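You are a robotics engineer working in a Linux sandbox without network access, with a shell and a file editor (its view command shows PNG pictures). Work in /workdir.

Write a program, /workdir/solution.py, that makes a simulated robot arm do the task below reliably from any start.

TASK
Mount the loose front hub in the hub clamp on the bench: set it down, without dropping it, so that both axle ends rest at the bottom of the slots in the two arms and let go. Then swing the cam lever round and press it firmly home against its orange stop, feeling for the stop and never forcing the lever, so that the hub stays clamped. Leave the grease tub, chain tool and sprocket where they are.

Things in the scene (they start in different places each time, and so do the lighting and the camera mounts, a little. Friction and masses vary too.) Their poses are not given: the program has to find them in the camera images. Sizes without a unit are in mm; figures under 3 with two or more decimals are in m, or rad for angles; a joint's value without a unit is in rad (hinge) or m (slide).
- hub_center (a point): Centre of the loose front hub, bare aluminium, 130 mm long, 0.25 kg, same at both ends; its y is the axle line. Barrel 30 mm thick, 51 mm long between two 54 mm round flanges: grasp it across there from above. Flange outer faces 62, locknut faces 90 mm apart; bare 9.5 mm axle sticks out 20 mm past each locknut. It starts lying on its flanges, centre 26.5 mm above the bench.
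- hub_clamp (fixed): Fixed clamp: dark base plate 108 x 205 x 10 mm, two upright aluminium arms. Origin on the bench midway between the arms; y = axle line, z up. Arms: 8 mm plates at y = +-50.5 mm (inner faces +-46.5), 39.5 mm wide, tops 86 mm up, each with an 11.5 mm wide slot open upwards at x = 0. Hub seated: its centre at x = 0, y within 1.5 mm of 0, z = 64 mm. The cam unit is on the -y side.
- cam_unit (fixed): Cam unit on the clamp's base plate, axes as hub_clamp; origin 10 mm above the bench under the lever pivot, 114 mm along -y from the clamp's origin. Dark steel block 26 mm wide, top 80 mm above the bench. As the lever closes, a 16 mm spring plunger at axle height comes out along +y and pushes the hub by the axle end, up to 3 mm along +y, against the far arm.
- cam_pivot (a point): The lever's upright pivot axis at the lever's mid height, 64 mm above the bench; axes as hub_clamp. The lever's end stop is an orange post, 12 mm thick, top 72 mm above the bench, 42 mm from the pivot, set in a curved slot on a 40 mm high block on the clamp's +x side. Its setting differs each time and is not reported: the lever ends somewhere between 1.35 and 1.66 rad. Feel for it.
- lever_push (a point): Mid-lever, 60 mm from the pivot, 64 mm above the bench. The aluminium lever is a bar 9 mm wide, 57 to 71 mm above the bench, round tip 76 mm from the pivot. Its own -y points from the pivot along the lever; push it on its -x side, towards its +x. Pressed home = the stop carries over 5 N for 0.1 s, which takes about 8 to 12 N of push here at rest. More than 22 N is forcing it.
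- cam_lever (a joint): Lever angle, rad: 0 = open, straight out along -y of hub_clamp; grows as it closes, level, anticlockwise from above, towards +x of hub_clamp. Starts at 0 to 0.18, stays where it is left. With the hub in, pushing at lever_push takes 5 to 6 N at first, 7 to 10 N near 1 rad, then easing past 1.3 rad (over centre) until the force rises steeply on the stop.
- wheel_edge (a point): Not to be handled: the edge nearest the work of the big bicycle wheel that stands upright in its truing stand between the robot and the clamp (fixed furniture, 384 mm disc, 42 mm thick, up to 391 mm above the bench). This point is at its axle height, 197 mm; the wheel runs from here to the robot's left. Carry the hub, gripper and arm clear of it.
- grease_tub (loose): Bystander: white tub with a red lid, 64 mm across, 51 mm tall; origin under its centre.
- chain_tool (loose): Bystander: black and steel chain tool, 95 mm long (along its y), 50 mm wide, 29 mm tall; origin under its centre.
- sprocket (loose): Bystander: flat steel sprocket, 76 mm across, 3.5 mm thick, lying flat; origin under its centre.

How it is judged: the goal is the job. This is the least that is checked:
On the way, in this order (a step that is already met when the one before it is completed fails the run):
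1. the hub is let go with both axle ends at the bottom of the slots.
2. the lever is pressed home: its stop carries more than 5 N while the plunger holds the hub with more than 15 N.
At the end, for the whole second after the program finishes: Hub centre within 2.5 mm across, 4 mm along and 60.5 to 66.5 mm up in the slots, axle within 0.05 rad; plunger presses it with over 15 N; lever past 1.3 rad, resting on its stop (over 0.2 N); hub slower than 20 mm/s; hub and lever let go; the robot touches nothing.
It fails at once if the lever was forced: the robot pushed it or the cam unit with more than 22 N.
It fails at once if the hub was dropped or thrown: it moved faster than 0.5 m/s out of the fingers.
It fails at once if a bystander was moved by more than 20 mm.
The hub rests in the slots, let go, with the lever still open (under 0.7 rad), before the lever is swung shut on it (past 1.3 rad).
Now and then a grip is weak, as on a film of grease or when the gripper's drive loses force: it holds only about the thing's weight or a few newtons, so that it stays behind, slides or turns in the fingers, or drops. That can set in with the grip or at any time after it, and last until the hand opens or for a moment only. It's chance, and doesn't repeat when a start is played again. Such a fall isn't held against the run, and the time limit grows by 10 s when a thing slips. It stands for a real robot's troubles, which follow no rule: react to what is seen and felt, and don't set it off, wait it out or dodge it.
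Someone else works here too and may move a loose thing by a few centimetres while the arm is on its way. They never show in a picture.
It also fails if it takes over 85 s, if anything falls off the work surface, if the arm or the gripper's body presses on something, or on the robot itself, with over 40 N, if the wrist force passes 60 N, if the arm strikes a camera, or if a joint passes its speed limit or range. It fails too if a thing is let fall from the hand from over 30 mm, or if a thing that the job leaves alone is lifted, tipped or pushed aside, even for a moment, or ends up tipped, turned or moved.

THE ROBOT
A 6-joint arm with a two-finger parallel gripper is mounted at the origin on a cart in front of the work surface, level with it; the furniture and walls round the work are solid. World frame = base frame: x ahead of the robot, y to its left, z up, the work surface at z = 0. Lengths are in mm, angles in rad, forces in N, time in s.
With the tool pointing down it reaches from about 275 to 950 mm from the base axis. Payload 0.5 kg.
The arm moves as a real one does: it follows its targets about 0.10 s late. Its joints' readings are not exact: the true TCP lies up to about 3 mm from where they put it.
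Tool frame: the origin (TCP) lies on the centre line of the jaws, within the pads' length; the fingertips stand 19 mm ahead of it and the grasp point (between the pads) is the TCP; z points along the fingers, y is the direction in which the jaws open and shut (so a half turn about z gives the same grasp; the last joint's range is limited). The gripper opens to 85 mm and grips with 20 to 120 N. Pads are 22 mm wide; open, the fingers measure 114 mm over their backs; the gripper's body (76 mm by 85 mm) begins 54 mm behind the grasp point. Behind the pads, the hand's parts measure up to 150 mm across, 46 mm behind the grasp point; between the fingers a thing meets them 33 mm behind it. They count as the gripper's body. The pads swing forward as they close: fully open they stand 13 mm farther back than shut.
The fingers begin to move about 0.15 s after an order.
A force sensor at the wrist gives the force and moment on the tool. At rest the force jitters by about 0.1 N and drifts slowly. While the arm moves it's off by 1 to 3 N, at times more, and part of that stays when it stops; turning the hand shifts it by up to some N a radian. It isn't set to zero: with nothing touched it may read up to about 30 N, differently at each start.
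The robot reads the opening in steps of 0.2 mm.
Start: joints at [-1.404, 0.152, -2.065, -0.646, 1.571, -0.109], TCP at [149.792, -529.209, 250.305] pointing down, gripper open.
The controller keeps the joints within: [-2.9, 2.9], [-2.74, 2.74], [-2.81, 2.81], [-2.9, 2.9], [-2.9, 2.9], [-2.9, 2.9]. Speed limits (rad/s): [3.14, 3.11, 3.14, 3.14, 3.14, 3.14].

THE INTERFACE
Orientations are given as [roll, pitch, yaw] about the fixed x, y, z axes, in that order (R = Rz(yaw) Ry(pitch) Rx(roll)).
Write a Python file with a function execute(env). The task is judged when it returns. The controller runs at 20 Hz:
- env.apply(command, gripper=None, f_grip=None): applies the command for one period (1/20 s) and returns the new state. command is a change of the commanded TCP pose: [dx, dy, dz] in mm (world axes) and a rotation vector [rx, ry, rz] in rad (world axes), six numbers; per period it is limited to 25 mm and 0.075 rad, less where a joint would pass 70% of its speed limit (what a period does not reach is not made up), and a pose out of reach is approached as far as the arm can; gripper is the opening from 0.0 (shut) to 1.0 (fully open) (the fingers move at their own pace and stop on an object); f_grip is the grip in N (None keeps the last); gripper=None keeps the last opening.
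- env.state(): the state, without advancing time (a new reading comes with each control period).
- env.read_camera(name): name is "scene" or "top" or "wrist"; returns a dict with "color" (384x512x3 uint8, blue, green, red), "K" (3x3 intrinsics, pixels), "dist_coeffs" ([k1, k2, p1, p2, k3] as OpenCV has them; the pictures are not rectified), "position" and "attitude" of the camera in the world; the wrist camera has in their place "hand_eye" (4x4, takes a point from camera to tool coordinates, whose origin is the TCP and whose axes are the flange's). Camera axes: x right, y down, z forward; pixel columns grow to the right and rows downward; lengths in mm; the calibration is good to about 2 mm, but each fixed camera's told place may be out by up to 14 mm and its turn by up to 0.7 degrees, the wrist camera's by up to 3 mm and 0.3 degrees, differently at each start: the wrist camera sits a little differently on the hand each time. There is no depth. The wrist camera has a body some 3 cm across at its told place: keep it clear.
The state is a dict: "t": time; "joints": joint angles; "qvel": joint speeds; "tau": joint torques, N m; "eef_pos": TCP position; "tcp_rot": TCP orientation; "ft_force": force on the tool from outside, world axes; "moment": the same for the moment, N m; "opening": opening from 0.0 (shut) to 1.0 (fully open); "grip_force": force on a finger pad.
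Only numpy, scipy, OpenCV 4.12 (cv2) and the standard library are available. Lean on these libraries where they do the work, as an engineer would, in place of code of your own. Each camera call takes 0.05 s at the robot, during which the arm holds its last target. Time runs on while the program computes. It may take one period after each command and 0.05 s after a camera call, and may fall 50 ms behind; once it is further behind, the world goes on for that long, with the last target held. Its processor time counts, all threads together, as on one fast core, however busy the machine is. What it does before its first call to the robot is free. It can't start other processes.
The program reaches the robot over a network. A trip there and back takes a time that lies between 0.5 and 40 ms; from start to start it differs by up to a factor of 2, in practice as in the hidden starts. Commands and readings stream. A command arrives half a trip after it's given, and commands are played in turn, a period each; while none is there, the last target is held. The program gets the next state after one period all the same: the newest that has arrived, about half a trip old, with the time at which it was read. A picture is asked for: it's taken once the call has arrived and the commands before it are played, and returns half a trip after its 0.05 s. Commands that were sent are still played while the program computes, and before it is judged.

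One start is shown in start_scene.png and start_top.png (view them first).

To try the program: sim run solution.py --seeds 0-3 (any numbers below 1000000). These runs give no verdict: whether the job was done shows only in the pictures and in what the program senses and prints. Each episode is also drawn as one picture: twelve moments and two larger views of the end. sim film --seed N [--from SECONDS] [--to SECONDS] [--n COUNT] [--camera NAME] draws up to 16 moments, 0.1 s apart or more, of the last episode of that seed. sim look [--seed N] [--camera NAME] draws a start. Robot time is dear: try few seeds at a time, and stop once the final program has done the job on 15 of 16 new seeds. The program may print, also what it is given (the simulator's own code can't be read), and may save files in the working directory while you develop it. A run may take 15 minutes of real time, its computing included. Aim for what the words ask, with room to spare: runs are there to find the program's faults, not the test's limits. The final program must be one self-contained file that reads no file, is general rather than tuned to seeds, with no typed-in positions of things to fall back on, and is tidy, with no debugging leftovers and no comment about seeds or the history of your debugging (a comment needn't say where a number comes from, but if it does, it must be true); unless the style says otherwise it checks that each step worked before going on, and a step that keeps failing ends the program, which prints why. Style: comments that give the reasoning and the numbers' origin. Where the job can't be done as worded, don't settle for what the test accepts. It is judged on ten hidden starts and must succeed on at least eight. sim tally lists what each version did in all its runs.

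View /workdir/start_scene.png

View /workdir/start_top.png

```bash
cd /workdir; ls -la; sim --help; sim run --help; sim look --help; sim film --help; nproc; python3 -V; python3 -c "import scipy, numpy, cv2; print(scipy.__version__, numpy.__version__, cv2.__version__)"
```

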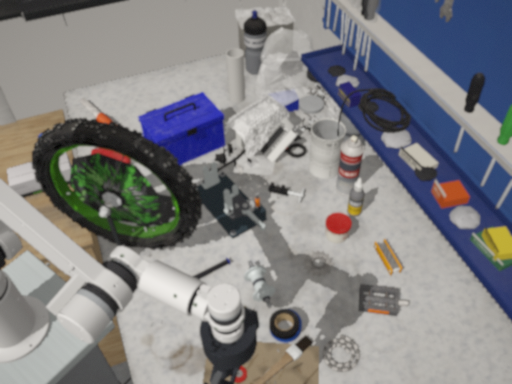

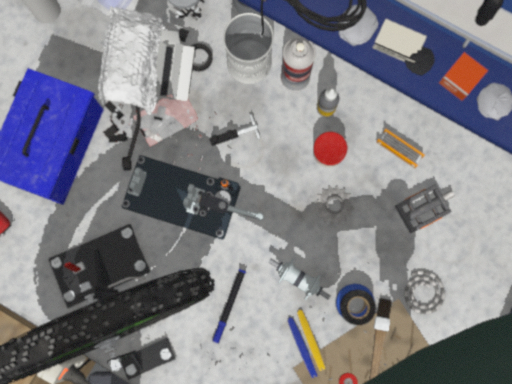

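```text
total 588
drwxr-xr-x  3 agent agent   4096 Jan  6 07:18 .
drwxr-xr-x 23 root  root    4096 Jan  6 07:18 ..
drwxr-xr-x  2 agent agent   4096 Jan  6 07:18 pics
-rw-r--r--  1 agent agent 265715 Jan  1  1970 start_scene.png
-rw-r--r--  1 agent agent 321144 Jan  1  1970 start_top.png
usage: sim [-h] {run,look,film,tally} ...

positional arguments:
  {run,look,film,tally}

options:
  -h, --help            show this help message and exit
usage: sim run [-h] [--seeds SEEDS] [--film] program

positional arguments:
  program

options:
  -h, --help     show this help message and exit
  --seeds SEEDS
  --film
usage: sim look [-h] [--seed SEED] [--camera CAMERA]

options:
  -h, --help       show this help message and exit
  --seed SEED
  --camera CAMERA
usage: sim film [-h] [--seed SEED] [--from START] [--to STOP] [--n N]
                [--camera CAMERA]

options:
  -h, --help       show this help message and exit
  --seed SEED
  --from START
  --to STOP
  --n N
  --camera CAMERA
4
Python 3.13.15
1.16.1 2.3.5 4.12.0
```

```bash
cd /workdir; for s in 0 1 2; do sim look --seed $s --camera top; done; sim look --seed 0 --camera wrist; sim look --seed 0; ls -la pics; sim tally
```

```text
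picture: /workdir/pics/look_1.png
picture: /workdir/pics/look_2.png
picture: /workdir/pics/look_3.png
picture: /workdir/pics/look_4.png
picture: /workdir/pics/look_5.png
total 1460
drwxr-xr-x 2 agent agent   4096 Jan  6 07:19 .
drwxr-xr-x 3 agent agent   4096 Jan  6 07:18 ..
-rw-r--r-- 1 agent agent 317068 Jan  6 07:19 look_1.png
-rw-r--r-- 1 agent agent 315378 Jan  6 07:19 look_2.png
-rw-r--r-- 1 agent agent 322269 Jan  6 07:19 look_3.png
-rw-r--r-- 1 agent agent 263590 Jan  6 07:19 look_4.png
-rw-r--r-- 1 agent agent 260387 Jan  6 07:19 look_5.png
no runs yet
```

```bash
cd /workdir; for s in 3 4 5 6 7 8; do sim look --seed $s --camera top; done; python3 -c "
import cv2,numpy as np
im=[cv2.imread(f'pics/look_{i}.png') for i in [1,2,3,6,7,8,9,10,11]]
print(im[0].shape)
cv2.imwrite('m.png',np.vstack([np.hstack(im[i:i+3]) for i in (0,3,6)]))"
```

View /workdir/m.png

View /workdir/pics/look_4.png

```text
picture: /workdir/pics/look_6.png
picture: /workdir/pics/look_7.png
picture: /workdir/pics/look_8.png
picture: /workdir/pics/look_9.png
picture: /workdir/pics/look_10.png
picture: /workdir/pics/look_11.png
(384, 512, 3)
```

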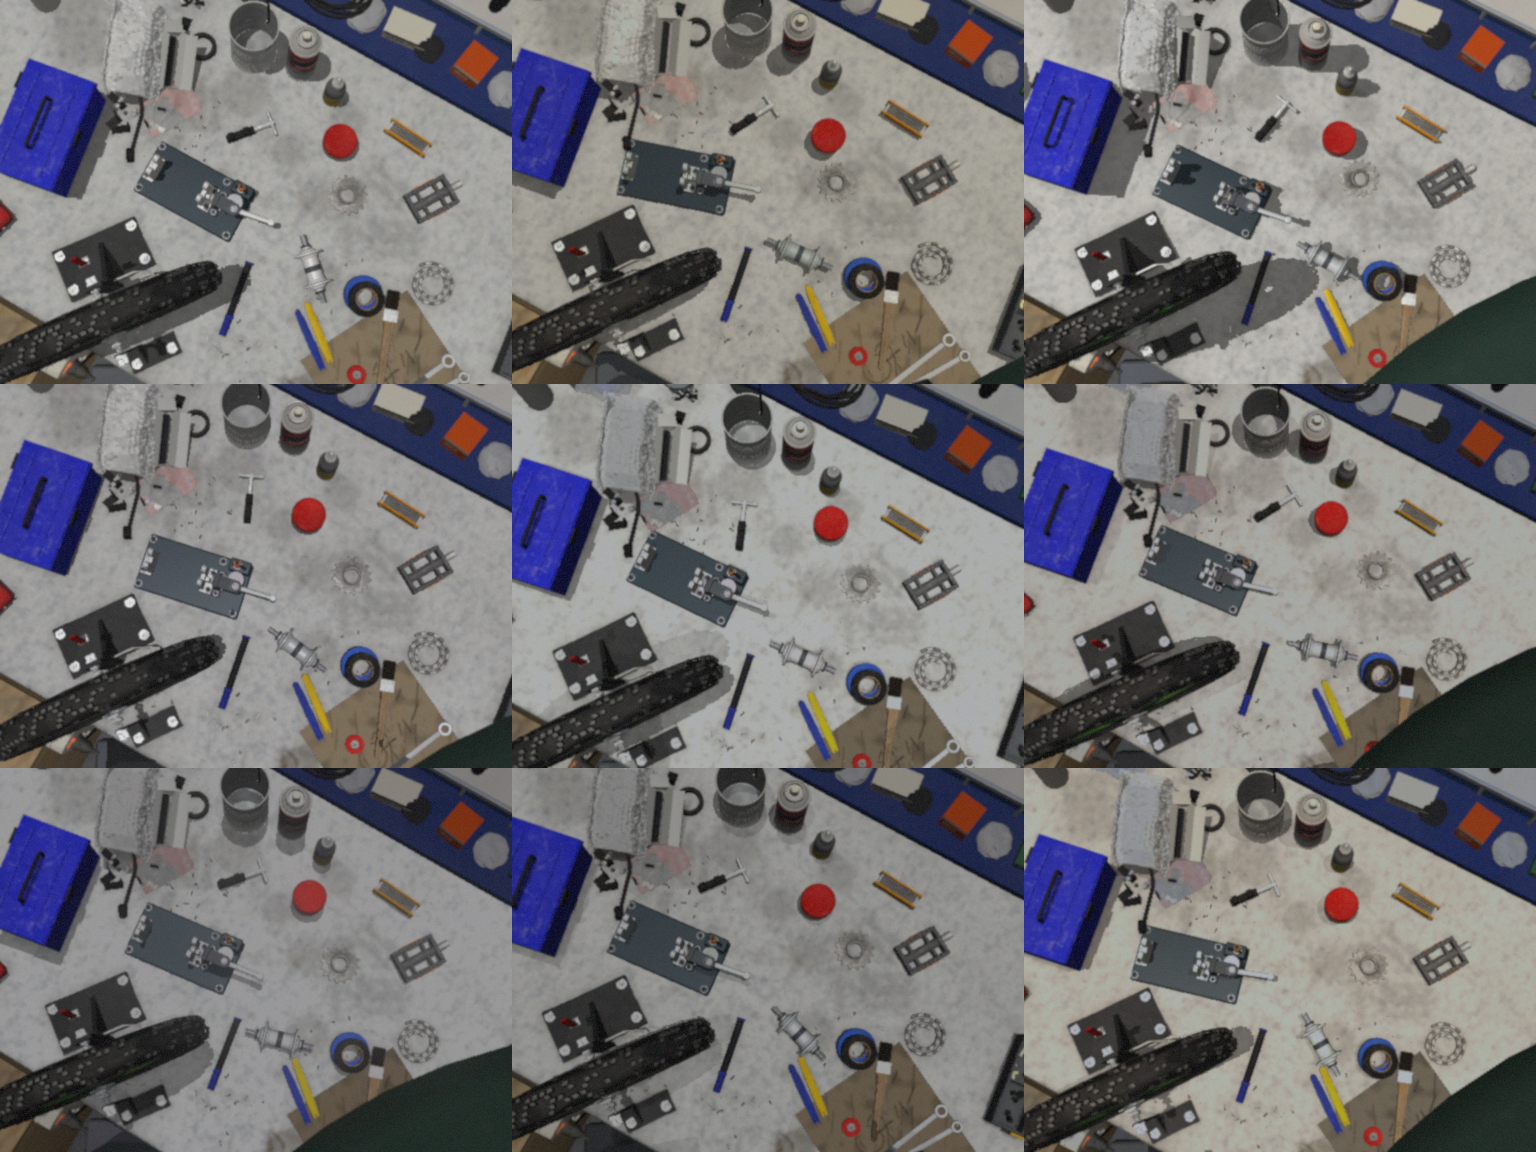

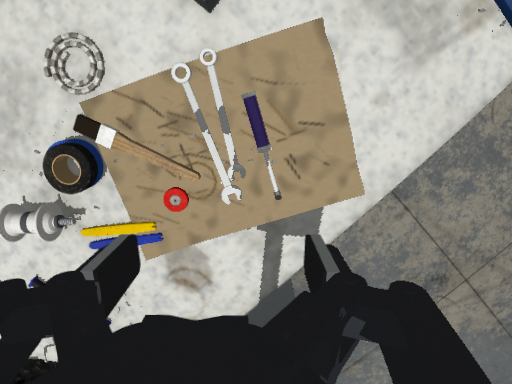

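```bash
cd /workdir; mkdir -p dev data; cat > dev/p0.py <<'E'
import pickle, numpy as np
def execute(env):
    np.set_printoptions(precision=4,suppress=True)
    s=env.state(); print(s)
    d={}
    for n in ("scene","top","wrist"):
        c=env.read_camera(n); d[n]=c
        print(n,{k:v for k,v in c.items() if k!='color'})
    d['s']=s
    pickle.dump(d,open('data/start0.pkl','wb'))
E
sim run dev/p0.py --seeds 0; ls data pics
```

```text
seed 0: ran (1.57 s)
  peaks (forces smoothed over 0.04 s; joint_speed as a share of its limit): {'wrist_N': 0.02, 'joint_speed': 0.0}
  printed:
    {'t': 0.0, 'joints': array([-1.4042,  0.1521, -2.0659, -0.6453,  1.5708, -0.1092]), 'qvel': array([ 0.0009, -0.0006, -0.002 , -0.0012, -0.0016, -0.0002]), 'tau': array([  0.0388, -12.8828,   9.7466,  -2.0887,  -0.009 ,   0.0193]), 'eef_pos': array([ 149.7049, -528.7344,  249.6396]), 'tcp_rot': array([-3.1414,  0.0018, -1.295 ]), 'ft_force': array([  3.226 ,   6.1497, -10.2975]), 'moment': array([ 0.2107, -0.0111,  0.0599]), 'grip_force': 0.0, 'opening': 0.9995316159250585}
    scene {'K': array([[512.9844,   0.    , 259.7348],
           [  0.    , 512.9844, 196.1448],
           [  0.    ,   0.    ,   1.    ]]), 'dist_coeffs': array([-0.0298,  0.    ,  0.    ,  0.    ,  0.    ]), 'position': array([ -79.8134, -766.0106, 1010.3458]), 'attitude': array([-2.4277,  0.0292, -0.948 ])}
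    top {'K': array([[770.8807,   0.    , 253.5688],
           [  0.    , 770.8807, 187.3061],
           [  0.    ,   0.    ,   1.    ]]), 'dist_coeffs': array([0.0891, 0.    , 0.    , 0.    , 0.    ]), 'position': array([ 376.5217, -269.7705, 1440.3557]), 'attitude': array([-3.0065, -0.0014, -1.5738])}
    wrist {'K': array([[278.168 ,   0.    , 256.2977],
           [  0.    , 278.168 , 188.443 ],
           [  0.    ,   0.    ,   1.    ]]), 'dist_coeffs': array([-0.0659,  0.    ,  0.    ,  0.    ,  0.    ]), 'hand_eye': array([[  -0.0001,   -0.9649,   -0.2628,   66.6325],
           [   1.    ,   -0.0001,   -0.0001,   18.8685],
           [   0.    ,   -0.2628,    0.9649, -123.205 ],
           [   0.    ,    0.    ,    0.    ,    1.    ]])}
1 run
data:
start0.pkl

pics:
look_1.png
look_10.png
look_11.png
look_2.png
look_3.png
look_4.png
look_5.png
look_6.png
look_7.png
look_8.png
look_9.png
```

```bash
cd /workdir; cat > dev/geo.py <<'E'
import numpy as np, cv2, pickle
from scipy.spatial.transform import Rotation as Rot
def campose(c,s=None):
    if 'hand_eye' in c:
        R=Rot.from_euler('xyz',s['tcp_rot']).as_matrix(); H=c['hand_eye']
        return R@H[:3,:3], R@H[:3,3]+s['eef_pos']
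    return Rot.from_euler('xyz',c['attitude']).as_matrix(), c['position']
def back(c,uv,z,s=None):
    R,p=campose(c,s)
    n=cv2.undistortPoints(np.array(uv,float).reshape(-1,1,2),c['K'],c['dist_coeffs']).reshape(-1,2)
    d=np.c_[n,np.ones(len(n))]@R.T
    return p+d*((z-p[2])/d[:,2])[:,None]
def proj(c,P,s=None):
    R,p=campose(c,s)
    return cv2.projectPoints((np.array(P,float).reshape(-1,3)-p)@R,np.zeros(3),np.zeros(3),c['K'],c['dist_coeffs'])[0].reshape(-1,2)
E
python3 -c "
import sys; sys.path.insert(0,'dev')
from geo import *
np.set_printoptions(precision=1,suppress=True)
d=pickle.load(open('data/start0.pkl','rb'));c=d['top']
for n,uv,z in [('hub',(313,268),26),('plate',(163,143),10),('plate',(136,188),10),('plate',(230,240),10),('plate',(258,194),10),('levertip',(277,224),70),('wheel',(221,270),197),('wheeltop',(50,330),391),('tub',(340,141),51),('tape',(363,297),30),('can',(305,40),150),('pliers',(300,308),10)]:
    print(n,back(c,uv,z))
cv2.imwrite('m.png',np.hstack([cv2.resize(d['top']['color'][100:340,100:400],None,fx=3,fy=3,interpolation=cv2.INTER_CUBIC),cv2.resize(d['scene']['color'][120:360,130:400],None,fx=3,fy=3,interpolation=cv2.INTER_CUBIC)]))
"
```

View /workdir/m.png

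```text
hub [[ 420.  -380.2   26. ]]
plate [[ 655.6 -101.9   10. ]]
plate [[570.2 -52.7  10. ]]
plate [[ 472.4 -228.3   10. ]]
plate [[ 558.3 -280.6   10. ]]
levertip [[ 496.7 -313.8   70. ]]
wheel [[ 411.9 -219.4  197. ]]
wheeltop [[328.7  -0.8 391. ]]
tub [[ 650.5 -430.8   51. ]]
tape [[ 367.8 -469.2   30. ]]
can [[ 808.5 -361.7  150. ]]
pliers [[ 347.9 -356.6   10. ]]
```

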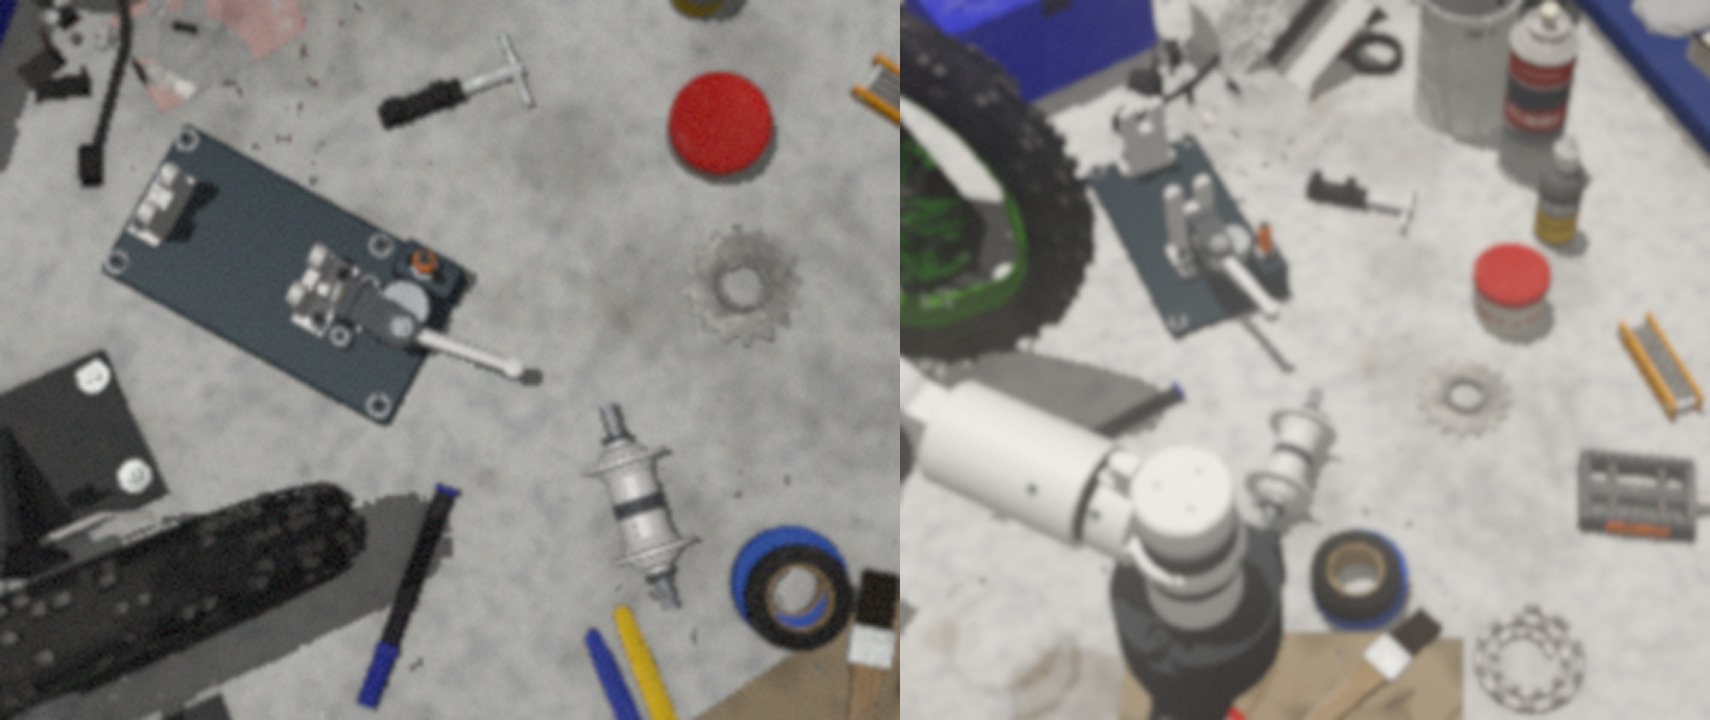

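```bash
cd /workdir; cat > dev/p1.py <<'E'
import pickle, numpy as np
from scipy.spatial.transform import Rotation as Rot
def execute(env):
    log=[];shots=[]
    s=env.state()
    cp=np.array(s['eef_pos']);cR=Rot.from_euler('xyz',s['tcp_rot'])
    def step(p,R,g=None):
        nonlocal cp,cR
        s=env.apply(np.r_[p-cp,(R*cR.inv()).as_rotvec()],g);cp,cR=p,R
        log.append((cp,cR.as_quat(),s));return s
    def move(p,yaw,g=None):
        p=np.array(p,float);R=Rot.from_euler('xyz',[np.pi,0,yaw]);p0,R0=cp,cR
        rv=(R*R0.inv()).as_rotvec()
        n=int(max(np.linalg.norm(p-p0)/9,np.linalg.norm(rv)/0.04,8))
        for i in range(1,n+1):
            u=0.5-0.5*np.cos(np.pi*i/n);step(p0+u*(p-p0),Rot.from_rotvec(u*rv)*R0,g)
        for i in range(8):s=step(cp,cR)
        d={n:env.read_camera(n) for n in('wrist','scene','top')};d['s']=s;shots.append(d)
        print(np.round(s['eef_pos']-cp,2),np.round(s['joints'],3),np.round(s['ft_force'],2),s['t'])
    move([430,-400,250],-0.7)
    move([420,-380,150],0.31)
    move([420,-380,90],0.31)
    move([520,-330,250],0.31)
    move([590,-150,250],1.06)
    move([580,-138,170],1.06)
    move([580,-138,130],1.06)
    move([600,-170,200],-0.5)
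    move([600,-140,200],-2.08)
    move([580,-138,140],-2.08,0.0)
    move([700,-200,330],-1.0,0.5)
    pickle.dump((log,shots),open('data/survey0.pkl','wb'))
E
sim run dev/p1.py --seeds 0; python3 -c "
import pickle,cv2,numpy as np
l,sh=pickle.load(open('data/survey0.pkl','rb'))
for n in ('wrist','scene'):
  im=[s[n]['color'] for s in sh]+[sh[5]['top']['color']]
  cv2.imwrite(n+'.png',np.vstack([np.hstack(im[i:i+3]) for i in (0,3,6,9)]))"
```

View /workdir/wrist.png

View /workdir/scene.png

```text
seed 0: stopped at 10.19 s: the arm or the gripper's body pressed on something with over 40 N (arm forearm on wheel_stand_c3) (10.19 s)
  peaks (forces smoothed over 0.04 s; joint_speed as a share of its limit): {'wrist_N': 1.8, 'joint_speed': 0.38}
  printed:
    [-0.12 -0.41  0.9 ] [-0.852  0.227 -1.97  -0.629  1.571 -0.152] [  0.02   5.84 -10.48] 2.0833
    [ 0.41 -0.97  0.87] [-0.843  0.368 -2.107 -0.906  1.572 -1.153] [ -3.11   2.08 -10.31] 4.0083
    [-0.5   0.25 -0.96] [-0.842  0.504 -2.132 -1.062  1.572 -1.153] [ -3.04   1.9  -10.35] 5.0833
    [-0.3  -0.02  0.77] [-0.664  0.284 -1.894 -0.609  1.572 -0.974] [ -3.08   1.78 -10.45] 6.8083
    [-0.21 -0.38  0.7 ] [-0.349  0.271 -1.912 -0.612  1.572 -1.409] [ -2.28  -1.97 -10.2 ] 8.5333
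    [ 1.16 -1.1   0.34] [-0.336  0.381 -2.013 -0.824  1.573 -1.396] [ -1.93  -2.48 -10.15] 9.6583
seed 0 drawn, picture: /workdir/pics/film_2_0.png
1 run
Traceback (most recent call last):
  File "<string>", line 3, in <module>
    l,sh=pickle.load(open('data/survey0.pkl','rb'))
                     ~~~~^^^^^^^^^^^^^^^^^^^^^^^^^
FileNotFoundError: [Errno 2] No such file or directory: 'data/survey0.pkl'
```

```text
The path /workdir/wrist.png does not exist. Please provide a valid path.
```

```text
The path /workdir/scene.png does not exist. Please provide a valid path.
```

View /workdir/pics/film_2_0.png

```bash
cd /workdir; sim film --seed 0 --from 9.0 --to 10.2 --n 2 --camera scene; sim film --seed 0 --from 9.0 --to 10.2 --n 2 --camera top; sim film --seed 0 --from 3.9 --to 10.2 --n 12 --camera wrist;  sim film --seed 0 --from 9.0 --to 10.2 --n 2 --camera x
```

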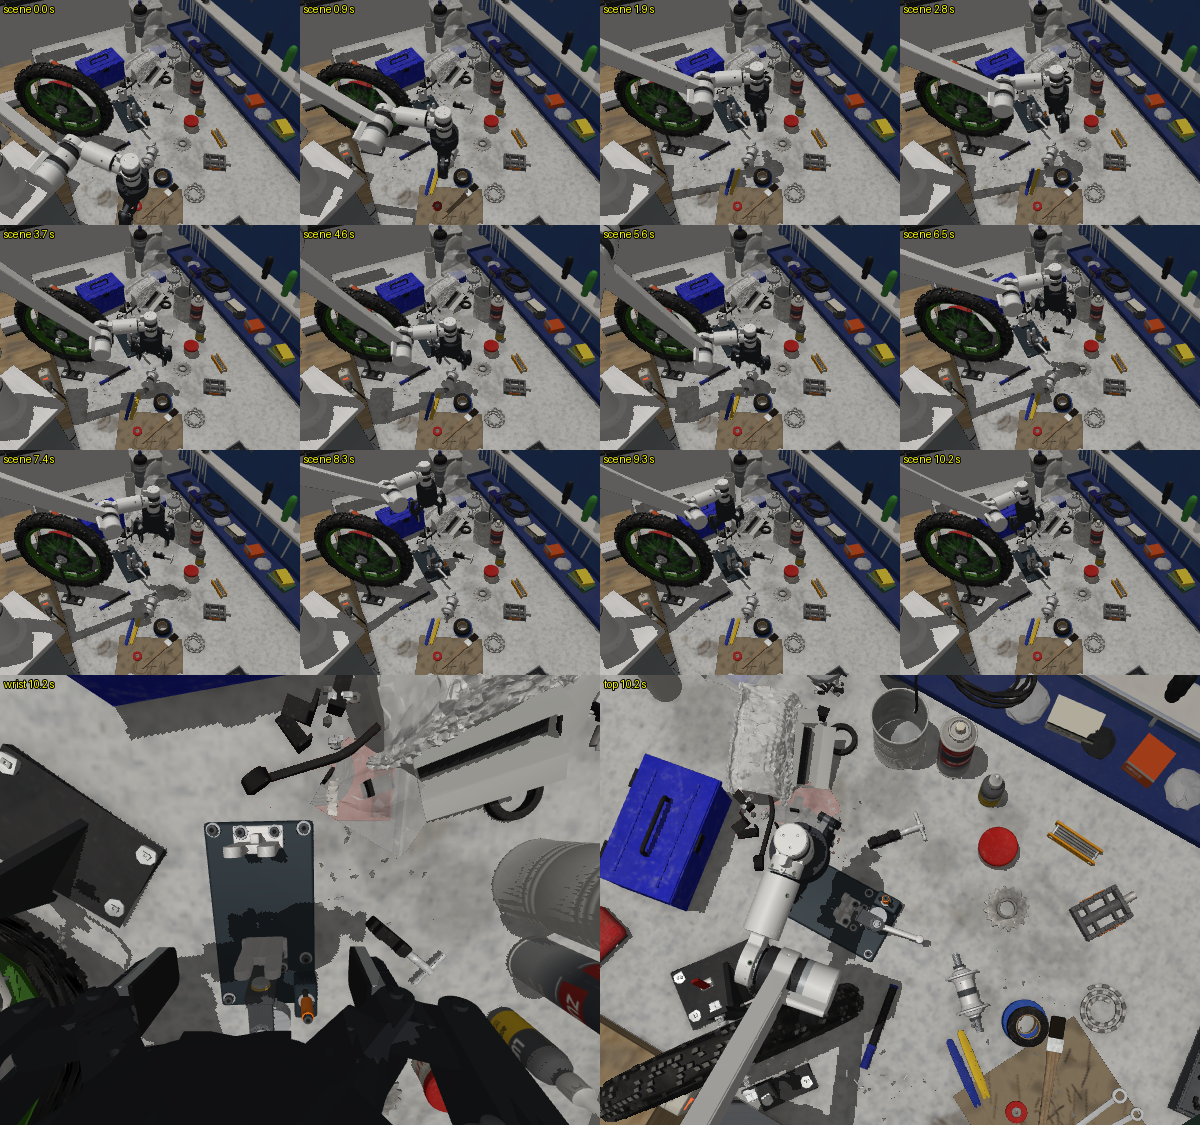

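```text
picture: /workdir/pics/part_0_0.png
picture: /workdir/pics/part_1_0.png
picture: /workdir/pics/part_2_0.png
refused: cameras: scene, top, wrist
```

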